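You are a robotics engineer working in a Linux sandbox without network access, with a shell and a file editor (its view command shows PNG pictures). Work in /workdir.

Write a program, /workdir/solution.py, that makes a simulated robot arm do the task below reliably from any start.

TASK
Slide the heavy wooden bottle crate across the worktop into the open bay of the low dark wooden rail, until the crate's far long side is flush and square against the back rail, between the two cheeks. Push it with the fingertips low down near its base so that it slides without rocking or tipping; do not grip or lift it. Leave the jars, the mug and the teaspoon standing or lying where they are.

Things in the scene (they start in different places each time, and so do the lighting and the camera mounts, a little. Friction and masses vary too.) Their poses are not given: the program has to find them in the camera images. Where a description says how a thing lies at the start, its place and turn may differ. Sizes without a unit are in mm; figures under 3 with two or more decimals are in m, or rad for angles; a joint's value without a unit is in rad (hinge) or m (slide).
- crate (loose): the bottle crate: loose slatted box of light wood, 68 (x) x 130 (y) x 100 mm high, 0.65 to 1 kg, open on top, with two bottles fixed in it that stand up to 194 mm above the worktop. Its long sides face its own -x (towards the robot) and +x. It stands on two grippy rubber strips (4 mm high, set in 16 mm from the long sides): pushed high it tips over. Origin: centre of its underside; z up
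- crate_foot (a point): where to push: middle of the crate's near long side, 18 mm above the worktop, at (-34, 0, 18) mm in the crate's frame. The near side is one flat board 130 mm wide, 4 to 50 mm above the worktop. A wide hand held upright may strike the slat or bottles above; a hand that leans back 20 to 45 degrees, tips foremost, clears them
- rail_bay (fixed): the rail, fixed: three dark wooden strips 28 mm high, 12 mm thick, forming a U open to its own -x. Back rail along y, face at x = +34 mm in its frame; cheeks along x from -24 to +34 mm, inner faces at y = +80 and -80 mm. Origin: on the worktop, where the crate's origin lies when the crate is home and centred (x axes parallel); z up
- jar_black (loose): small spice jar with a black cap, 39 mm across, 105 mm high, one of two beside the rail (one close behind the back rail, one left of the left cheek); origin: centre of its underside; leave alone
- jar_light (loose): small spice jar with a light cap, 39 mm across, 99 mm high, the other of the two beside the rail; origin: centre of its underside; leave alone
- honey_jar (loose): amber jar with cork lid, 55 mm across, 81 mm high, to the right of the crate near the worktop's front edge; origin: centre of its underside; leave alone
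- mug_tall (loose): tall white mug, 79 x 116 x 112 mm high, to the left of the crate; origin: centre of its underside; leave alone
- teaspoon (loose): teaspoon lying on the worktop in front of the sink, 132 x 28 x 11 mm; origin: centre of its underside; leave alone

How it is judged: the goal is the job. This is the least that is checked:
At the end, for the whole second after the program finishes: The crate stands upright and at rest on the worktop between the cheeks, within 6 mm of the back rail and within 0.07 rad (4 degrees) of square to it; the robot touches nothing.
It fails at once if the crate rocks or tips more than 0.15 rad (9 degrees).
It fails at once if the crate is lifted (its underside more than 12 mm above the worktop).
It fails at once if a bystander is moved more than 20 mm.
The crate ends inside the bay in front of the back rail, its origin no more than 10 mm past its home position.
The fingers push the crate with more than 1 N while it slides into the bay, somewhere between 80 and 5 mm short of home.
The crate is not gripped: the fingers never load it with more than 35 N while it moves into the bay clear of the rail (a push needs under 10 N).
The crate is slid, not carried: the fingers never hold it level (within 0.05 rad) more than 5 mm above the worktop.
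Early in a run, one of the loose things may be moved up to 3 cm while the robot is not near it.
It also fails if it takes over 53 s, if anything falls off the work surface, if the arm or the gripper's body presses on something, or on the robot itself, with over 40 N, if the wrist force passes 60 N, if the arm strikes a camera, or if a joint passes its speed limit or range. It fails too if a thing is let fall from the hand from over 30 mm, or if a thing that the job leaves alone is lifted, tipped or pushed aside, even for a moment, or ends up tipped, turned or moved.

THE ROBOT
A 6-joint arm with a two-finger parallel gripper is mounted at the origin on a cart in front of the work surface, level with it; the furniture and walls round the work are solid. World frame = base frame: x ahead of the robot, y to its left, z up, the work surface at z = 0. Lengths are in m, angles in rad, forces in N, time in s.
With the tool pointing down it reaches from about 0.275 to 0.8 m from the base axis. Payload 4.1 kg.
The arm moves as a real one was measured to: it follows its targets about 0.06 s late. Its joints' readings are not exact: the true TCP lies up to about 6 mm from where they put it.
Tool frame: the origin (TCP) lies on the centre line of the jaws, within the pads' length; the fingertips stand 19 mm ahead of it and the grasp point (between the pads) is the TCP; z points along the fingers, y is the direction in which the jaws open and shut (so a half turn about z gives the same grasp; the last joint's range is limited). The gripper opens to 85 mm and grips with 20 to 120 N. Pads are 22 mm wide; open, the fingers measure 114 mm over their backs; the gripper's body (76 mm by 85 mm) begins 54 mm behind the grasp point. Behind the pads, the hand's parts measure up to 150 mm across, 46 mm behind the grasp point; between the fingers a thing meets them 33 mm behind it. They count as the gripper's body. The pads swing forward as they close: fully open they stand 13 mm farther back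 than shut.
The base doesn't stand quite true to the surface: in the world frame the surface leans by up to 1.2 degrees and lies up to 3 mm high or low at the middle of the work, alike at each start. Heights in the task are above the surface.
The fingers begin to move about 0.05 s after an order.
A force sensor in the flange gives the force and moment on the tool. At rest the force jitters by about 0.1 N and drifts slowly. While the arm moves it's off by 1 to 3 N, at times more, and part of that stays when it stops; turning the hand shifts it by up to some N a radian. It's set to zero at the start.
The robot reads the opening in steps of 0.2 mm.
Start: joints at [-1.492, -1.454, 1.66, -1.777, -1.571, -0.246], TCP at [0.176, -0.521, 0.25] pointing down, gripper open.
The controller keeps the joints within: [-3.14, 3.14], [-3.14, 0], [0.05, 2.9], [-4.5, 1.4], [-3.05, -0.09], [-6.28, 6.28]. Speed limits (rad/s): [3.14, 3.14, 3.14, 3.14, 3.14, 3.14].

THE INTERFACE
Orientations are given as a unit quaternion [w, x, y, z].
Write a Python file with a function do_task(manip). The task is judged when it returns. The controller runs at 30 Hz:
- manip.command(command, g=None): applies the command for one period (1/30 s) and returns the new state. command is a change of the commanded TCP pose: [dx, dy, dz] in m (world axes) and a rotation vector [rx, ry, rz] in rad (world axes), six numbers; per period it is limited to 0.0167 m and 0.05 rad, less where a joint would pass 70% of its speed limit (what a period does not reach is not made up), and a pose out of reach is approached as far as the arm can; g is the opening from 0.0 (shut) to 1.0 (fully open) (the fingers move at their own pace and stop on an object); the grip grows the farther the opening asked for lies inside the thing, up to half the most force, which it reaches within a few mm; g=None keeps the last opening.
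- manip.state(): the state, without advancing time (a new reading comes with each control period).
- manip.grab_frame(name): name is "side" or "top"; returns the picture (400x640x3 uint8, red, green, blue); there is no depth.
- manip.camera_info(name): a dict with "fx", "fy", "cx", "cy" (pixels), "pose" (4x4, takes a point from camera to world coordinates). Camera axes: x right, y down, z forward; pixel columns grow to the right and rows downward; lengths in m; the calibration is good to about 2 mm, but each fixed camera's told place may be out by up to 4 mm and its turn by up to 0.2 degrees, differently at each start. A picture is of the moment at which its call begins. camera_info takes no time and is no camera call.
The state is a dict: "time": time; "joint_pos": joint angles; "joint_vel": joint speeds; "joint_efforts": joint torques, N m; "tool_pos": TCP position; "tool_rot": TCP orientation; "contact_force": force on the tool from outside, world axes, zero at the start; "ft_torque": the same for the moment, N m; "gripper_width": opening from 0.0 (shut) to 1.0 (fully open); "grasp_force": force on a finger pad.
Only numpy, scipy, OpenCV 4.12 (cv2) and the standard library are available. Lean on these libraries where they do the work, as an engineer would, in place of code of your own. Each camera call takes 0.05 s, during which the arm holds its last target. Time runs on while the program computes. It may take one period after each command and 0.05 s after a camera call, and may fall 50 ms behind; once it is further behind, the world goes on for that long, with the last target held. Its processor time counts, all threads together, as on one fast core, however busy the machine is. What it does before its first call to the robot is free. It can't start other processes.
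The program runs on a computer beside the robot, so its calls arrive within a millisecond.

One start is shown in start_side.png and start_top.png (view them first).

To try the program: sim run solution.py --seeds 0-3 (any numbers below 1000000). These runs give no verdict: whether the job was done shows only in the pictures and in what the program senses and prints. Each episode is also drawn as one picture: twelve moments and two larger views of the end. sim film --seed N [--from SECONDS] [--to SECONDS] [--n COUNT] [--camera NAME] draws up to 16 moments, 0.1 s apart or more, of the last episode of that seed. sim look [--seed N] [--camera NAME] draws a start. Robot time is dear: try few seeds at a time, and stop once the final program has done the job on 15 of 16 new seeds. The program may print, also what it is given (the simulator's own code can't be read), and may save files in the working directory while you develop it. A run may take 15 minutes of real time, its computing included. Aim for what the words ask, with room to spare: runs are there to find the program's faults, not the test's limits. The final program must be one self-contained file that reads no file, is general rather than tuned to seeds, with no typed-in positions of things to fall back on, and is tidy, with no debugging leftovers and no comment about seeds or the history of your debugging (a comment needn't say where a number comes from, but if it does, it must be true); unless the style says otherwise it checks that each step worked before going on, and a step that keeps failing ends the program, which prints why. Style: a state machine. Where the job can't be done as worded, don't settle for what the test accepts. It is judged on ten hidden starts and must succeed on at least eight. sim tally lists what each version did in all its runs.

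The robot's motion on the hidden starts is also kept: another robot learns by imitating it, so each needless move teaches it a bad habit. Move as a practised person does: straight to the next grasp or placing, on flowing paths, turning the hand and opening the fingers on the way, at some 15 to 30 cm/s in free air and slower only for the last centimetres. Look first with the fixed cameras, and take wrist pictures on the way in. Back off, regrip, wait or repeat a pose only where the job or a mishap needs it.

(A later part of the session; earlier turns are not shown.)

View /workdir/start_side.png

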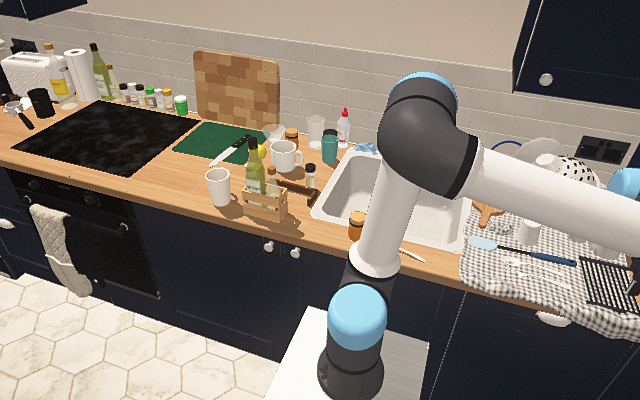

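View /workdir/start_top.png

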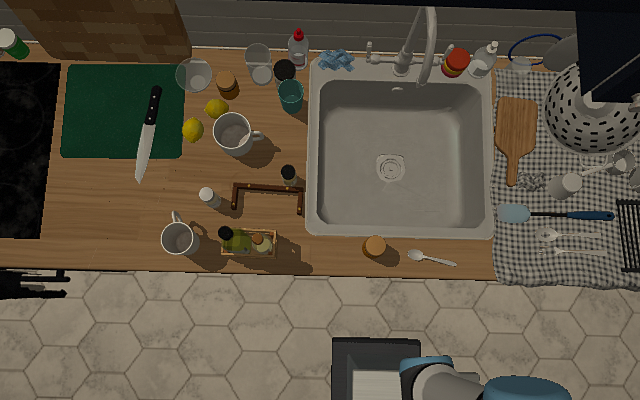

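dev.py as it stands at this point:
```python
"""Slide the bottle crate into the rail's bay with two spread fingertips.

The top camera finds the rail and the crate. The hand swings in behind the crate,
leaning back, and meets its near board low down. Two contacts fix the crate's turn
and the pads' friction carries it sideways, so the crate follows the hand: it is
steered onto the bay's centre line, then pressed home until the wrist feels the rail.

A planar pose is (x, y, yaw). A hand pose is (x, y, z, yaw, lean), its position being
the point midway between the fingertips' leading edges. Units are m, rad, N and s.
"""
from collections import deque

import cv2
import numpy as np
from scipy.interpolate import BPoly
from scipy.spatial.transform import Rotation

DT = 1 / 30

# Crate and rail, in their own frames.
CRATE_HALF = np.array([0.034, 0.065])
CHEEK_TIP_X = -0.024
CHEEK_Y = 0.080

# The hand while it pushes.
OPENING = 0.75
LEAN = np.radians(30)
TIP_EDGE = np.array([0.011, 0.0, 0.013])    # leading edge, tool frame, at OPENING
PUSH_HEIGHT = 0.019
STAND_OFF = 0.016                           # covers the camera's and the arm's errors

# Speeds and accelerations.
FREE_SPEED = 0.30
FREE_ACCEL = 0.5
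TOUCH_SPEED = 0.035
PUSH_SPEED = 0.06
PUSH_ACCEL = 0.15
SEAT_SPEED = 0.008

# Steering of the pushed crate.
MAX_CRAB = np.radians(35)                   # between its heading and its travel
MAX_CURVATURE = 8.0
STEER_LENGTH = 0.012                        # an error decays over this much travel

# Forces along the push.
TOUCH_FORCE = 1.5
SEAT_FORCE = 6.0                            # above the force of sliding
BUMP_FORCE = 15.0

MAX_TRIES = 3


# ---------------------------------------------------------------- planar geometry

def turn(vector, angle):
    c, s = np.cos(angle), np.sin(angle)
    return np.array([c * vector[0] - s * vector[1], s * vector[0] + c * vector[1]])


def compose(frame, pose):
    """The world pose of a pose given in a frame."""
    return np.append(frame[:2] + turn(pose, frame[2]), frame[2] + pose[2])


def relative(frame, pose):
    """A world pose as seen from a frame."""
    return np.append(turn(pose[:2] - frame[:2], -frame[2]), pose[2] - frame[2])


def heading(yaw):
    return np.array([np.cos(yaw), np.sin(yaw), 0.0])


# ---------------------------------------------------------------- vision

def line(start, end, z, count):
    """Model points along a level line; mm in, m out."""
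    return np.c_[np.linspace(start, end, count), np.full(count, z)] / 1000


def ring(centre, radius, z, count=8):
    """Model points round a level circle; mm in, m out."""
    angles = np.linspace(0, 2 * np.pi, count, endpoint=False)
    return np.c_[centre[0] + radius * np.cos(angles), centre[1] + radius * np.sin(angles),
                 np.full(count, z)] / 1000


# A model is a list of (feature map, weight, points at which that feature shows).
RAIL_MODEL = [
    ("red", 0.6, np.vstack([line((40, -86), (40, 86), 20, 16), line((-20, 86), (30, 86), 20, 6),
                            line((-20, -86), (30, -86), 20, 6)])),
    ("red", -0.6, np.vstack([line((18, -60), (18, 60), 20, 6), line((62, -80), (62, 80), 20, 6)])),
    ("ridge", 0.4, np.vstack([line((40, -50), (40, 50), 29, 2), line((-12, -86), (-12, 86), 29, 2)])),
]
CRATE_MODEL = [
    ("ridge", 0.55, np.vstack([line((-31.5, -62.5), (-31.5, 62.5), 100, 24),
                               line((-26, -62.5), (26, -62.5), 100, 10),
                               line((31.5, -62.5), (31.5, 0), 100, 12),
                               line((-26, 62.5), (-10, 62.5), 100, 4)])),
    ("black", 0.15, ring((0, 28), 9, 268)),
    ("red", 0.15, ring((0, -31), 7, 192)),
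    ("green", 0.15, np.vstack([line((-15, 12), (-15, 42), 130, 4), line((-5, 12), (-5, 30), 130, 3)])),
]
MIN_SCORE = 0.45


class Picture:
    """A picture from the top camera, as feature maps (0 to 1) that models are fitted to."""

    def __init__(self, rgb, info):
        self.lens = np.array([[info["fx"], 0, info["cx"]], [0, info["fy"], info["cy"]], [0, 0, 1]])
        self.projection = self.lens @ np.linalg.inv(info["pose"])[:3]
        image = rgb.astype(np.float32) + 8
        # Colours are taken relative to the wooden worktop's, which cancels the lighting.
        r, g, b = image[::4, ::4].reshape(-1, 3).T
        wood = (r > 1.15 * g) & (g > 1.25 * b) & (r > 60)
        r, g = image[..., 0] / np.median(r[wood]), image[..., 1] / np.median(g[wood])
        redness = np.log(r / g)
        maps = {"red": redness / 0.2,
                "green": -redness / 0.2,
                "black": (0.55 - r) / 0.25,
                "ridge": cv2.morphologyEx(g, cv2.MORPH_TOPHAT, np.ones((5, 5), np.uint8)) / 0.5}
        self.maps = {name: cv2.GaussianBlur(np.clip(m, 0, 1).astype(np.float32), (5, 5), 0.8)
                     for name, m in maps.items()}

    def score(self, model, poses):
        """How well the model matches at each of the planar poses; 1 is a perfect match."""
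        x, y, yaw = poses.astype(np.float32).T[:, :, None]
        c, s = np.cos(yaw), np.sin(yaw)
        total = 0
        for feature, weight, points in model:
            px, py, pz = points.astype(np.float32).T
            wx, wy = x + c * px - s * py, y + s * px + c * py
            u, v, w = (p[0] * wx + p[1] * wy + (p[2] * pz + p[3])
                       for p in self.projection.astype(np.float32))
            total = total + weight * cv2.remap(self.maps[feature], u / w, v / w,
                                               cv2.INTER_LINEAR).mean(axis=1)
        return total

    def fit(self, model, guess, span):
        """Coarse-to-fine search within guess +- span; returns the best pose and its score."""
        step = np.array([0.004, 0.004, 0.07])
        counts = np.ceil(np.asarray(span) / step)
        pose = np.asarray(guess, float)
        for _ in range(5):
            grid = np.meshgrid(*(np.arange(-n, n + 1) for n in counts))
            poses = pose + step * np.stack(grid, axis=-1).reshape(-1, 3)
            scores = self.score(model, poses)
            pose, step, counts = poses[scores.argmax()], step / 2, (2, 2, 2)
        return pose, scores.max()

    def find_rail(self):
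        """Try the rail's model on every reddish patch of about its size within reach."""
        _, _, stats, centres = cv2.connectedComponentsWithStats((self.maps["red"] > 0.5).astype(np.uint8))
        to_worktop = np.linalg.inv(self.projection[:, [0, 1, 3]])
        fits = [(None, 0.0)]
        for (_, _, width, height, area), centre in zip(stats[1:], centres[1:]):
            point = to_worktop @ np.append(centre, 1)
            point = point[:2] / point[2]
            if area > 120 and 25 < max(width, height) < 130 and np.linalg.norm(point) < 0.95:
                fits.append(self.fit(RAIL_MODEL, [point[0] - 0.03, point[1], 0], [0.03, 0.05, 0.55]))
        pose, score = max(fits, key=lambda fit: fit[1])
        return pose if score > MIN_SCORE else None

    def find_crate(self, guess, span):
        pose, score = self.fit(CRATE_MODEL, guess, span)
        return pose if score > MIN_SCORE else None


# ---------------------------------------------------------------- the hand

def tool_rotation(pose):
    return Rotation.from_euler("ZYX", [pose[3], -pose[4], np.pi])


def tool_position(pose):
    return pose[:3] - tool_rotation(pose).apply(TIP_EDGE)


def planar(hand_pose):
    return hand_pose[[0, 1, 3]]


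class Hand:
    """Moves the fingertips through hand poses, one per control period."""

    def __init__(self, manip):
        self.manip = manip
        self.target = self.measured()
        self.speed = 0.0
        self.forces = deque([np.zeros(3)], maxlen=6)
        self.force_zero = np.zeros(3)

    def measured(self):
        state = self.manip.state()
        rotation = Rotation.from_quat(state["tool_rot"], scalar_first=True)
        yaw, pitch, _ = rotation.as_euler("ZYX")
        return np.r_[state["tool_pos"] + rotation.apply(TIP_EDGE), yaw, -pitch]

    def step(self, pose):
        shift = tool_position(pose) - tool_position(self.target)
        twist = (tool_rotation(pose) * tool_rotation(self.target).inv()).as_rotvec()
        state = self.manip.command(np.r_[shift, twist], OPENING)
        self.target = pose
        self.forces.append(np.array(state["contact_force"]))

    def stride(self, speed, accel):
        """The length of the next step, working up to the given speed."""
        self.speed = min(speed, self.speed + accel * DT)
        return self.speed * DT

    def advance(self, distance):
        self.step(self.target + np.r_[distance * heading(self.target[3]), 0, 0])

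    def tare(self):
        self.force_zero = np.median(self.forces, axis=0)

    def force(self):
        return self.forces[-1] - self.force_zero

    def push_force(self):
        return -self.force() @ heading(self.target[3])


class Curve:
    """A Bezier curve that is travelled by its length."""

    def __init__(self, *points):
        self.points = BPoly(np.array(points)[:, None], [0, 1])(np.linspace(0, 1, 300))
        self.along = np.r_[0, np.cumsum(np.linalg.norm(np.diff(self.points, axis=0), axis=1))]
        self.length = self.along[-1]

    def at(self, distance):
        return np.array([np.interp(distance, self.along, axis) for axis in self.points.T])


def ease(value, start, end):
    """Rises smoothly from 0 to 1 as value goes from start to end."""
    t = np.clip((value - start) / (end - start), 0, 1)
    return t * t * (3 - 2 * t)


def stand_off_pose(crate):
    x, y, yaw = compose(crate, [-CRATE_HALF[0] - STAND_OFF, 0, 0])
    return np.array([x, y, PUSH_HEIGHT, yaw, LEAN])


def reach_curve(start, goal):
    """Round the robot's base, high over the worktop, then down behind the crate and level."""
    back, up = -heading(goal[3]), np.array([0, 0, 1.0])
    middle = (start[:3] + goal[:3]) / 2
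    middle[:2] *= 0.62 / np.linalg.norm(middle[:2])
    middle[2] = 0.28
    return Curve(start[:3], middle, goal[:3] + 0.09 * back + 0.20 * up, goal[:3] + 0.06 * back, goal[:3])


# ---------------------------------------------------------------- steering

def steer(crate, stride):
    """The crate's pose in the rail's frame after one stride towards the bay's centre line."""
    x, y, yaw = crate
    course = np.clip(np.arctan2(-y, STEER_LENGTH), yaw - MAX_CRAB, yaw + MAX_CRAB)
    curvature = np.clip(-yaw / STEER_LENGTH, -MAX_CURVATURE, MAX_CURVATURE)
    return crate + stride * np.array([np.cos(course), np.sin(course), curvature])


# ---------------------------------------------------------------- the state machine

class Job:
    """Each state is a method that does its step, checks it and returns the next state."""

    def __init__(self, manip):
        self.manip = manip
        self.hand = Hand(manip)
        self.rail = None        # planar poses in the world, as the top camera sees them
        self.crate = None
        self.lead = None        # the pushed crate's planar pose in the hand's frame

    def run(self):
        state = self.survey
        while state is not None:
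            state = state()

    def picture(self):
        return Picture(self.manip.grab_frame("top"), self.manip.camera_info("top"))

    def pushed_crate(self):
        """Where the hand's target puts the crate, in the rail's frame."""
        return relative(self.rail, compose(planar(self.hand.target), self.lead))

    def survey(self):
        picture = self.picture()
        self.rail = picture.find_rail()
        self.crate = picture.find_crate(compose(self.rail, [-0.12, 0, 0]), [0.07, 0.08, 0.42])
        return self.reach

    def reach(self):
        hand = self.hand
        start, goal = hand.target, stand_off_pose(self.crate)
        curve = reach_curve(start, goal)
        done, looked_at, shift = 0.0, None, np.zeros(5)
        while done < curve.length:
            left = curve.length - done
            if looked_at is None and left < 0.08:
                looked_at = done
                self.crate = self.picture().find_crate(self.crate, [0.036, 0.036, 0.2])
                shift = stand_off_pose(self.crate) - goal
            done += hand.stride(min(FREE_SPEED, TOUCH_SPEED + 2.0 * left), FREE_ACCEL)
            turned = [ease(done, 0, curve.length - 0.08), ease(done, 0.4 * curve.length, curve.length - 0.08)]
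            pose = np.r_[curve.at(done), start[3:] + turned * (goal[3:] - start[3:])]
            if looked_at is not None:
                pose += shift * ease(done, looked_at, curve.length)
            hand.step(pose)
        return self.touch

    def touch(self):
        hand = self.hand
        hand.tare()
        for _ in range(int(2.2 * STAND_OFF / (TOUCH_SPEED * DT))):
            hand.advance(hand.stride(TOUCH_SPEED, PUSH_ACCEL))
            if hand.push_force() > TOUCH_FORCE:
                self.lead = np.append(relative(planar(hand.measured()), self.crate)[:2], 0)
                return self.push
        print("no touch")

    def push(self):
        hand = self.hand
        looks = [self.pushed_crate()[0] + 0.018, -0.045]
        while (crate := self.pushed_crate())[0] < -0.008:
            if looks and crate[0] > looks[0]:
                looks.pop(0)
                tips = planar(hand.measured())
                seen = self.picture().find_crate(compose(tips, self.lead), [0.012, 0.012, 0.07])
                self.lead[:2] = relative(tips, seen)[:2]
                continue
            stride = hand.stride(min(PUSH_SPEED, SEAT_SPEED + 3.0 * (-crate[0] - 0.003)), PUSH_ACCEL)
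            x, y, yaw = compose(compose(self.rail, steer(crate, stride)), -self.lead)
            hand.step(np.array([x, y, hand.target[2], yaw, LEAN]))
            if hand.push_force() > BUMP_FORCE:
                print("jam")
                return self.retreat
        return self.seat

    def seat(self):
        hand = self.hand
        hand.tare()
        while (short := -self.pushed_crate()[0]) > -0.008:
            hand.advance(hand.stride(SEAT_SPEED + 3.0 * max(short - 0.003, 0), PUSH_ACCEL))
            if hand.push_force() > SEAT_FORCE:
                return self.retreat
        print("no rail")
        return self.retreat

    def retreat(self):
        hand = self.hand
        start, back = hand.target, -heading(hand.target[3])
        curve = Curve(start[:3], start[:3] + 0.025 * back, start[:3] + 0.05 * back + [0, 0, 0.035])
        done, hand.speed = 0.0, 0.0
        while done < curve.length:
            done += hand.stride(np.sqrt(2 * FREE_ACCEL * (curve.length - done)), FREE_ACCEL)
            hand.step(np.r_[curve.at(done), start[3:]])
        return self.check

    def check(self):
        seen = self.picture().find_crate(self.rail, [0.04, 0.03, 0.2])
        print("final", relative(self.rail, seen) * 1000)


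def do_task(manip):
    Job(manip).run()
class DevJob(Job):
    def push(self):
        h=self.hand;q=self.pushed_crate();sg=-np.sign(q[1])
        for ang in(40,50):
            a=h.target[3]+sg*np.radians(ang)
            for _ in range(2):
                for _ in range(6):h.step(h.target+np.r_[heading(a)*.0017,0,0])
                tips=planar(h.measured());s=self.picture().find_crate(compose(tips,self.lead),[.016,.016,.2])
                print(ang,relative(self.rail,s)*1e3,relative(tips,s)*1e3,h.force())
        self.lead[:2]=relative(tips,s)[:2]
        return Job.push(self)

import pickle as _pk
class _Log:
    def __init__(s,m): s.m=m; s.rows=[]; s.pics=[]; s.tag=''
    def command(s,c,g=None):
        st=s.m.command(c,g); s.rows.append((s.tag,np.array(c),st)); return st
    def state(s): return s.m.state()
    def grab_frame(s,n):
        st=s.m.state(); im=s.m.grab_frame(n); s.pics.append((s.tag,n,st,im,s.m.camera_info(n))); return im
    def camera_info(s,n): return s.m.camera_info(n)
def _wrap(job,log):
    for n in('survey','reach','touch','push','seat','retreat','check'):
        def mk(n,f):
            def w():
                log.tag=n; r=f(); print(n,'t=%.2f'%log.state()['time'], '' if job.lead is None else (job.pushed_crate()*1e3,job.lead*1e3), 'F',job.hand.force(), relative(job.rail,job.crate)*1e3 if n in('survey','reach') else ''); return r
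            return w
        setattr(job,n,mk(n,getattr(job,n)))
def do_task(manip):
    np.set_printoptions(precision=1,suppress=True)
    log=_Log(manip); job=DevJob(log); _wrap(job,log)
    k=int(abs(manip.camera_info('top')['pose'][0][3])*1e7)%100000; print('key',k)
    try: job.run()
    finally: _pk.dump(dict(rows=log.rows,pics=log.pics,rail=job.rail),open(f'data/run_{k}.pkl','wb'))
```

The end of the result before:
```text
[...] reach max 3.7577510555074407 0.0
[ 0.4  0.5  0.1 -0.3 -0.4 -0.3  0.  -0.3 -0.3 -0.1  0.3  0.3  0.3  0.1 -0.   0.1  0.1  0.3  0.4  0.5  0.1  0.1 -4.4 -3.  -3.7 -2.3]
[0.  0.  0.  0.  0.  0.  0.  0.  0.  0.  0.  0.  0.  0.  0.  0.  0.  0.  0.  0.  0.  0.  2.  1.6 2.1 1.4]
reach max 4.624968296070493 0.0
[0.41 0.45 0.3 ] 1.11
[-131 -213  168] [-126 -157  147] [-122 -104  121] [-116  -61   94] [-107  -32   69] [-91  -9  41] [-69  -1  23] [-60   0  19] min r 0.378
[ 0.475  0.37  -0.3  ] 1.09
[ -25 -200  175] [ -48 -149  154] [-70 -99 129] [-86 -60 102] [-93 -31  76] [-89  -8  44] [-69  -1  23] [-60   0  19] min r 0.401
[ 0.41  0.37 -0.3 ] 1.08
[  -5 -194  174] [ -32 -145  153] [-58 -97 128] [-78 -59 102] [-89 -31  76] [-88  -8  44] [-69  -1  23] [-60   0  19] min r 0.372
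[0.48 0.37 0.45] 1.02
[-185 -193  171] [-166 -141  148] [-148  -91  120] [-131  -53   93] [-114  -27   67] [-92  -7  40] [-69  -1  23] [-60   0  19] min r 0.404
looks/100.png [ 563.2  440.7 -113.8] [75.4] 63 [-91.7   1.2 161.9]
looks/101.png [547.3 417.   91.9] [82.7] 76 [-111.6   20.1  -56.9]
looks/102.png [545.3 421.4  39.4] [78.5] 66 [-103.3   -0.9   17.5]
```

```bash
cd /workdir; sed -i "s/'retreat'/'withdraw'/; s/DevJob(log)/Job(log)/" harness.txt
python3 - <<'E'
s=open('/workdir/harness.txt').read()
s=s.replace("if n in('survey','reach') else","if n in('survey','reach') and job.crate is not None else")
open('/workdir/harness.txt','w').write(s)
E
cat solution.py harness.txt > dev.py; for s in 119 107 125 106; do sim run dev.py --seeds $s > log_$s.txt & done; wait; cat log_119.txt log_107.txt log_125.txt log_106.txt; python3 an.py $(grep -h key log_1*.txt | awk '{print $2}')
```

View /workdir/z.png

```text
seed 119: ran (9.46 s, 0.07 s of it while the program computed)
  peaks (forces smoothed over 0.04 s; joint_speed as a share of its limit): {'wrist_N': 11.14, 'joint_speed': 0.31}
  printed:
    key 97013
    survey t=0.12  F [0. 0. 0.] [-101.7  -29.  -192.5]
    reach t=4.74  F [-1.   3.   0.6] [-101.7  -29.  -192.5]
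    touch t=5.17 (array([-100.1,  -29.4, -192.5]), array([36.5, -0. , -0. ])) F [-4.1  1.5  0.4] 
    push t=6.84 (array([-7.4, -0. ,  0.2]), array([ 36. ,  -2.2, -35. ])) F [-3.6  0.5  0.4] 
    seat t=7.44 (array([ 0.4, -0. ,  0.1]), array([ 36. ,  -2.2, -35. ])) F [-12.1   0.4   3.9] 
    withdraw t=8.11 (array([-49.6,  -1.8,   0.1]), array([ 36. ,  -2.2, -35. ])) F [-1.5  0.1  0.6] 
    The crate is home: 0.5 mm short of the rail, -0.0 mm off centre, 0.5 degrees off square.
    check t=8.16 (array([-49.6,  -1.8,   0.1]), array([ 36. ,  -2.2, -35. ])) F [-1.5  0.1  0.6] 
seed 119 drawn, picture: /workdir/pics/film_18_119.png
1 run
seed 107: ran (9.67 s, 0.06 s of it while the program computed)
  peaks (forces smoothed over 0.04 s; joint_speed as a share of its limit): {'wrist_N': 12.22, 'joint_speed': 0.31}
  printed:
    key 74570
    survey t=0.11  F [0. 0. 0.] [-107.    28.7 -122.5]
    reach t=4.76  F [1.1 2.8 0.6] [-107.    28.7 -122.5]
    touch t=5.16 (array([-105.4,   28.5, -122.6]), array([37.6, -0. , -0.1])) F [-1.6  0.1  1. ] 
    push t=6.92 (array([-7.4, -0. , -0.2]), array([ 35.9,  -1.3, -13.2])) F [-2.7  0.4 -1.1] 
    seat t=7.66 (array([ 1.4, -0. , -0.1]), array([ 35.9,  -1.3, -13.2])) F [-12.4  -2.8   3.5] 
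    withdraw t=8.32 (array([-48.6,  -0.7,  -0.1]), array([ 35.9,  -1.3, -13.2])) F [-0.9  0.3  1.5] 
    The crate is home: -0.5 mm short of the rail, -0.5 mm off centre, 0.3 degrees off square.
    check t=8.38 (array([-48.6,  -0.7,  -0.1]), array([ 35.9,  -1.3, -13.2])) F [-0.9  0.3  1.5] 
seed 107 drawn, picture: /workdir/pics/film_17_107.png
1 run
seed 125: ran (10.08 s, 0.1 s of it while the program computed)
  peaks (forces smoothed over 0.04 s; joint_speed as a share of its limit): {'wrist_N': 12.26, 'joint_speed': 0.28}
  printed:
    key 40554
    survey t=0.15  F [0. 0. 0.] [-122.2   15.8  148.8]
    reach t=4.90  F [-2.5  0.7 -0.5] [-122.2   15.8  148.8]
    touch t=5.47 (array([-120.4,   16. ,  148.5]), array([32. , -0.1, -0.2])) F [-4.3  0.2  1.4] 
    push t=7.33 (array([-7.3, -0. , -0.5]), array([ 33.1,  -1.1, -22.1])) F [-3.3  0.3 -0.2] 
    seat t=8.07 (array([ 1.4, -0. , -0.2]), array([ 33.1,  -1.1, -22.1])) F [-12.    0.2   3.4] 
    withdraw t=8.73 (array([-48.5,  -1.1,  -0.2]), array([ 33.1,  -1.1, -22.1])) F [0.2 0.7 0.4] 
    The crate is home: -0.2 mm short of the rail, 0.0 mm off centre, -0.3 degrees off square.
    check t=8.78 (array([-48.5,  -1.1,  -0.2]), array([ 33.1,  -1.1, -22.1])) F [0.2 0.7 0.4] 
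seed 125 drawn, picture: /workdir/pics/film_15_125.png
1 run
seed 106: ran (9.44 s, 0.06 s of it while the program computed)
  peaks (forces smoothed over 0.04 s; joint_speed as a share of its limit): {'wrist_N': 18.2, 'joint_speed': 0.4}
  printed:
    key 69768
    survey t=0.11  F [0. 0. 0.] [-98.1  21.5 144.4]
    reach t=4.46  F [-2.5 -3.3 -1.6] [-98.1  21.5 144.4]
    touch t=5.09 (array([-96.4,  21.7, 144.3]), array([29.6, -0.1, -0.1])) F [-3.  -0.7  1.2] 
    push t=6.66 (array([-7. , -0. , -0.7]), array([ 30.5,  -1.7, -22. ])) F [-4.1 -0.8  2. ] 
    seat t=7.42 (array([ 1.8, -0. , -0.3]), array([ 30.5,  -1.7, -22. ])) F [-15.8  -4.7   8.9] 
    withdraw t=8.09 (array([-48.2,  -1.1,  -0.3]), array([ 30.5,  -1.7, -22. ])) F [-0.3  0.4  0.4] 
    The crate is home: -0.2 mm short of the rail, -0.1 mm off centre, 0.0 degrees off square.
    check t=8.14 (array([-48.2,  -1.1,  -0.3]), array([ 30.5,  -1.7, -22. ])) F [-0.3  0.4  0.4] 
seed 106 drawn, picture: /workdir/pics/film_16_106.png
1 run
69768 survey 0.00 [-98.1  21.4 144.4] 0.77 in hand [-756.6  579.6 1683.5]
69768 reach 3.54 [-98.1  21.4 144.4] 0.77 in hand [118.   31.5   0.5]
69768 push 5.46 [-78.9  13.   52.5] 0.77 in hand [31.5  1.1 27.6]
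69768 push 6.01 [-48.   -2.1 -52.5] 0.76 in hand [ 30.6  -1.8 -23.5]
69768 check 8.09 [ 0.2  0.1 -4.4] 0.76 in hand [ 78.5  -1.7 -26.1]
74570 survey 0.00 [-107.    28.5 -126.9] 0.76 in hand [-814.4  549.6 1145.4]
74570 reach 3.81 [-107.    28.5 -126.9] 0.76 in hand [97.  40.1 -4.4]
74570 push 5.59 [-90.7  11.3 -48.1] 0.78 in hand [35.9 -1.  -4.6]
74570 push 6.31 [-46.7  -0.1  -8.8] 0.75 in hand [ 36.   -1.3 -13.6]
74570 check 8.32 [ 0.5 -0.6  0. ] 0.78 in hand [ 84.5  -2.1 -13.2]
97013 survey 0.00 [-101.7  -29.2 -192.5] 0.80 in hand [-786.8  552.7 1009.7]
97013 reach 3.79 [-101.7  -29.2 -192.5] 0.81 in hand [92.5 38.9 -0. ]
97013 push 5.54 [-83.8 -22.7 -96.3] 0.78 in hand [ 37.   -2.9 -54.7]
97013 push 6.19 [-48.9  -0.6  17.5] 0.78 in hand [ 36.2  -2.  -34.8]
97013 check 8.11 [-0.7  0.2 13.1] 0.76 in hand [ 84.6  -2.2 -22. ]
40554 survey 0.00 [-122.3   15.7  148.8] 0.76 in hand [-867.   560.8 1364.1]
40554 reach 3.98 [-122.3   15.7  148.8] 0.77 in hand [103.7  34.8  -0.3]
40554 push 5.83 [-103.7    6.8   43.8] 0.75 in hand [33.3  0.5 17. ]
40554 push 6.68 [-48.9  -1.3 -35. ] 0.76 in hand [ 33.1  -1.  -22.7]
40554 check 8.73 [ 0.3 -0.  -4.4] 0.76 in hand [ 81.5  -1.3 -26.2]
```

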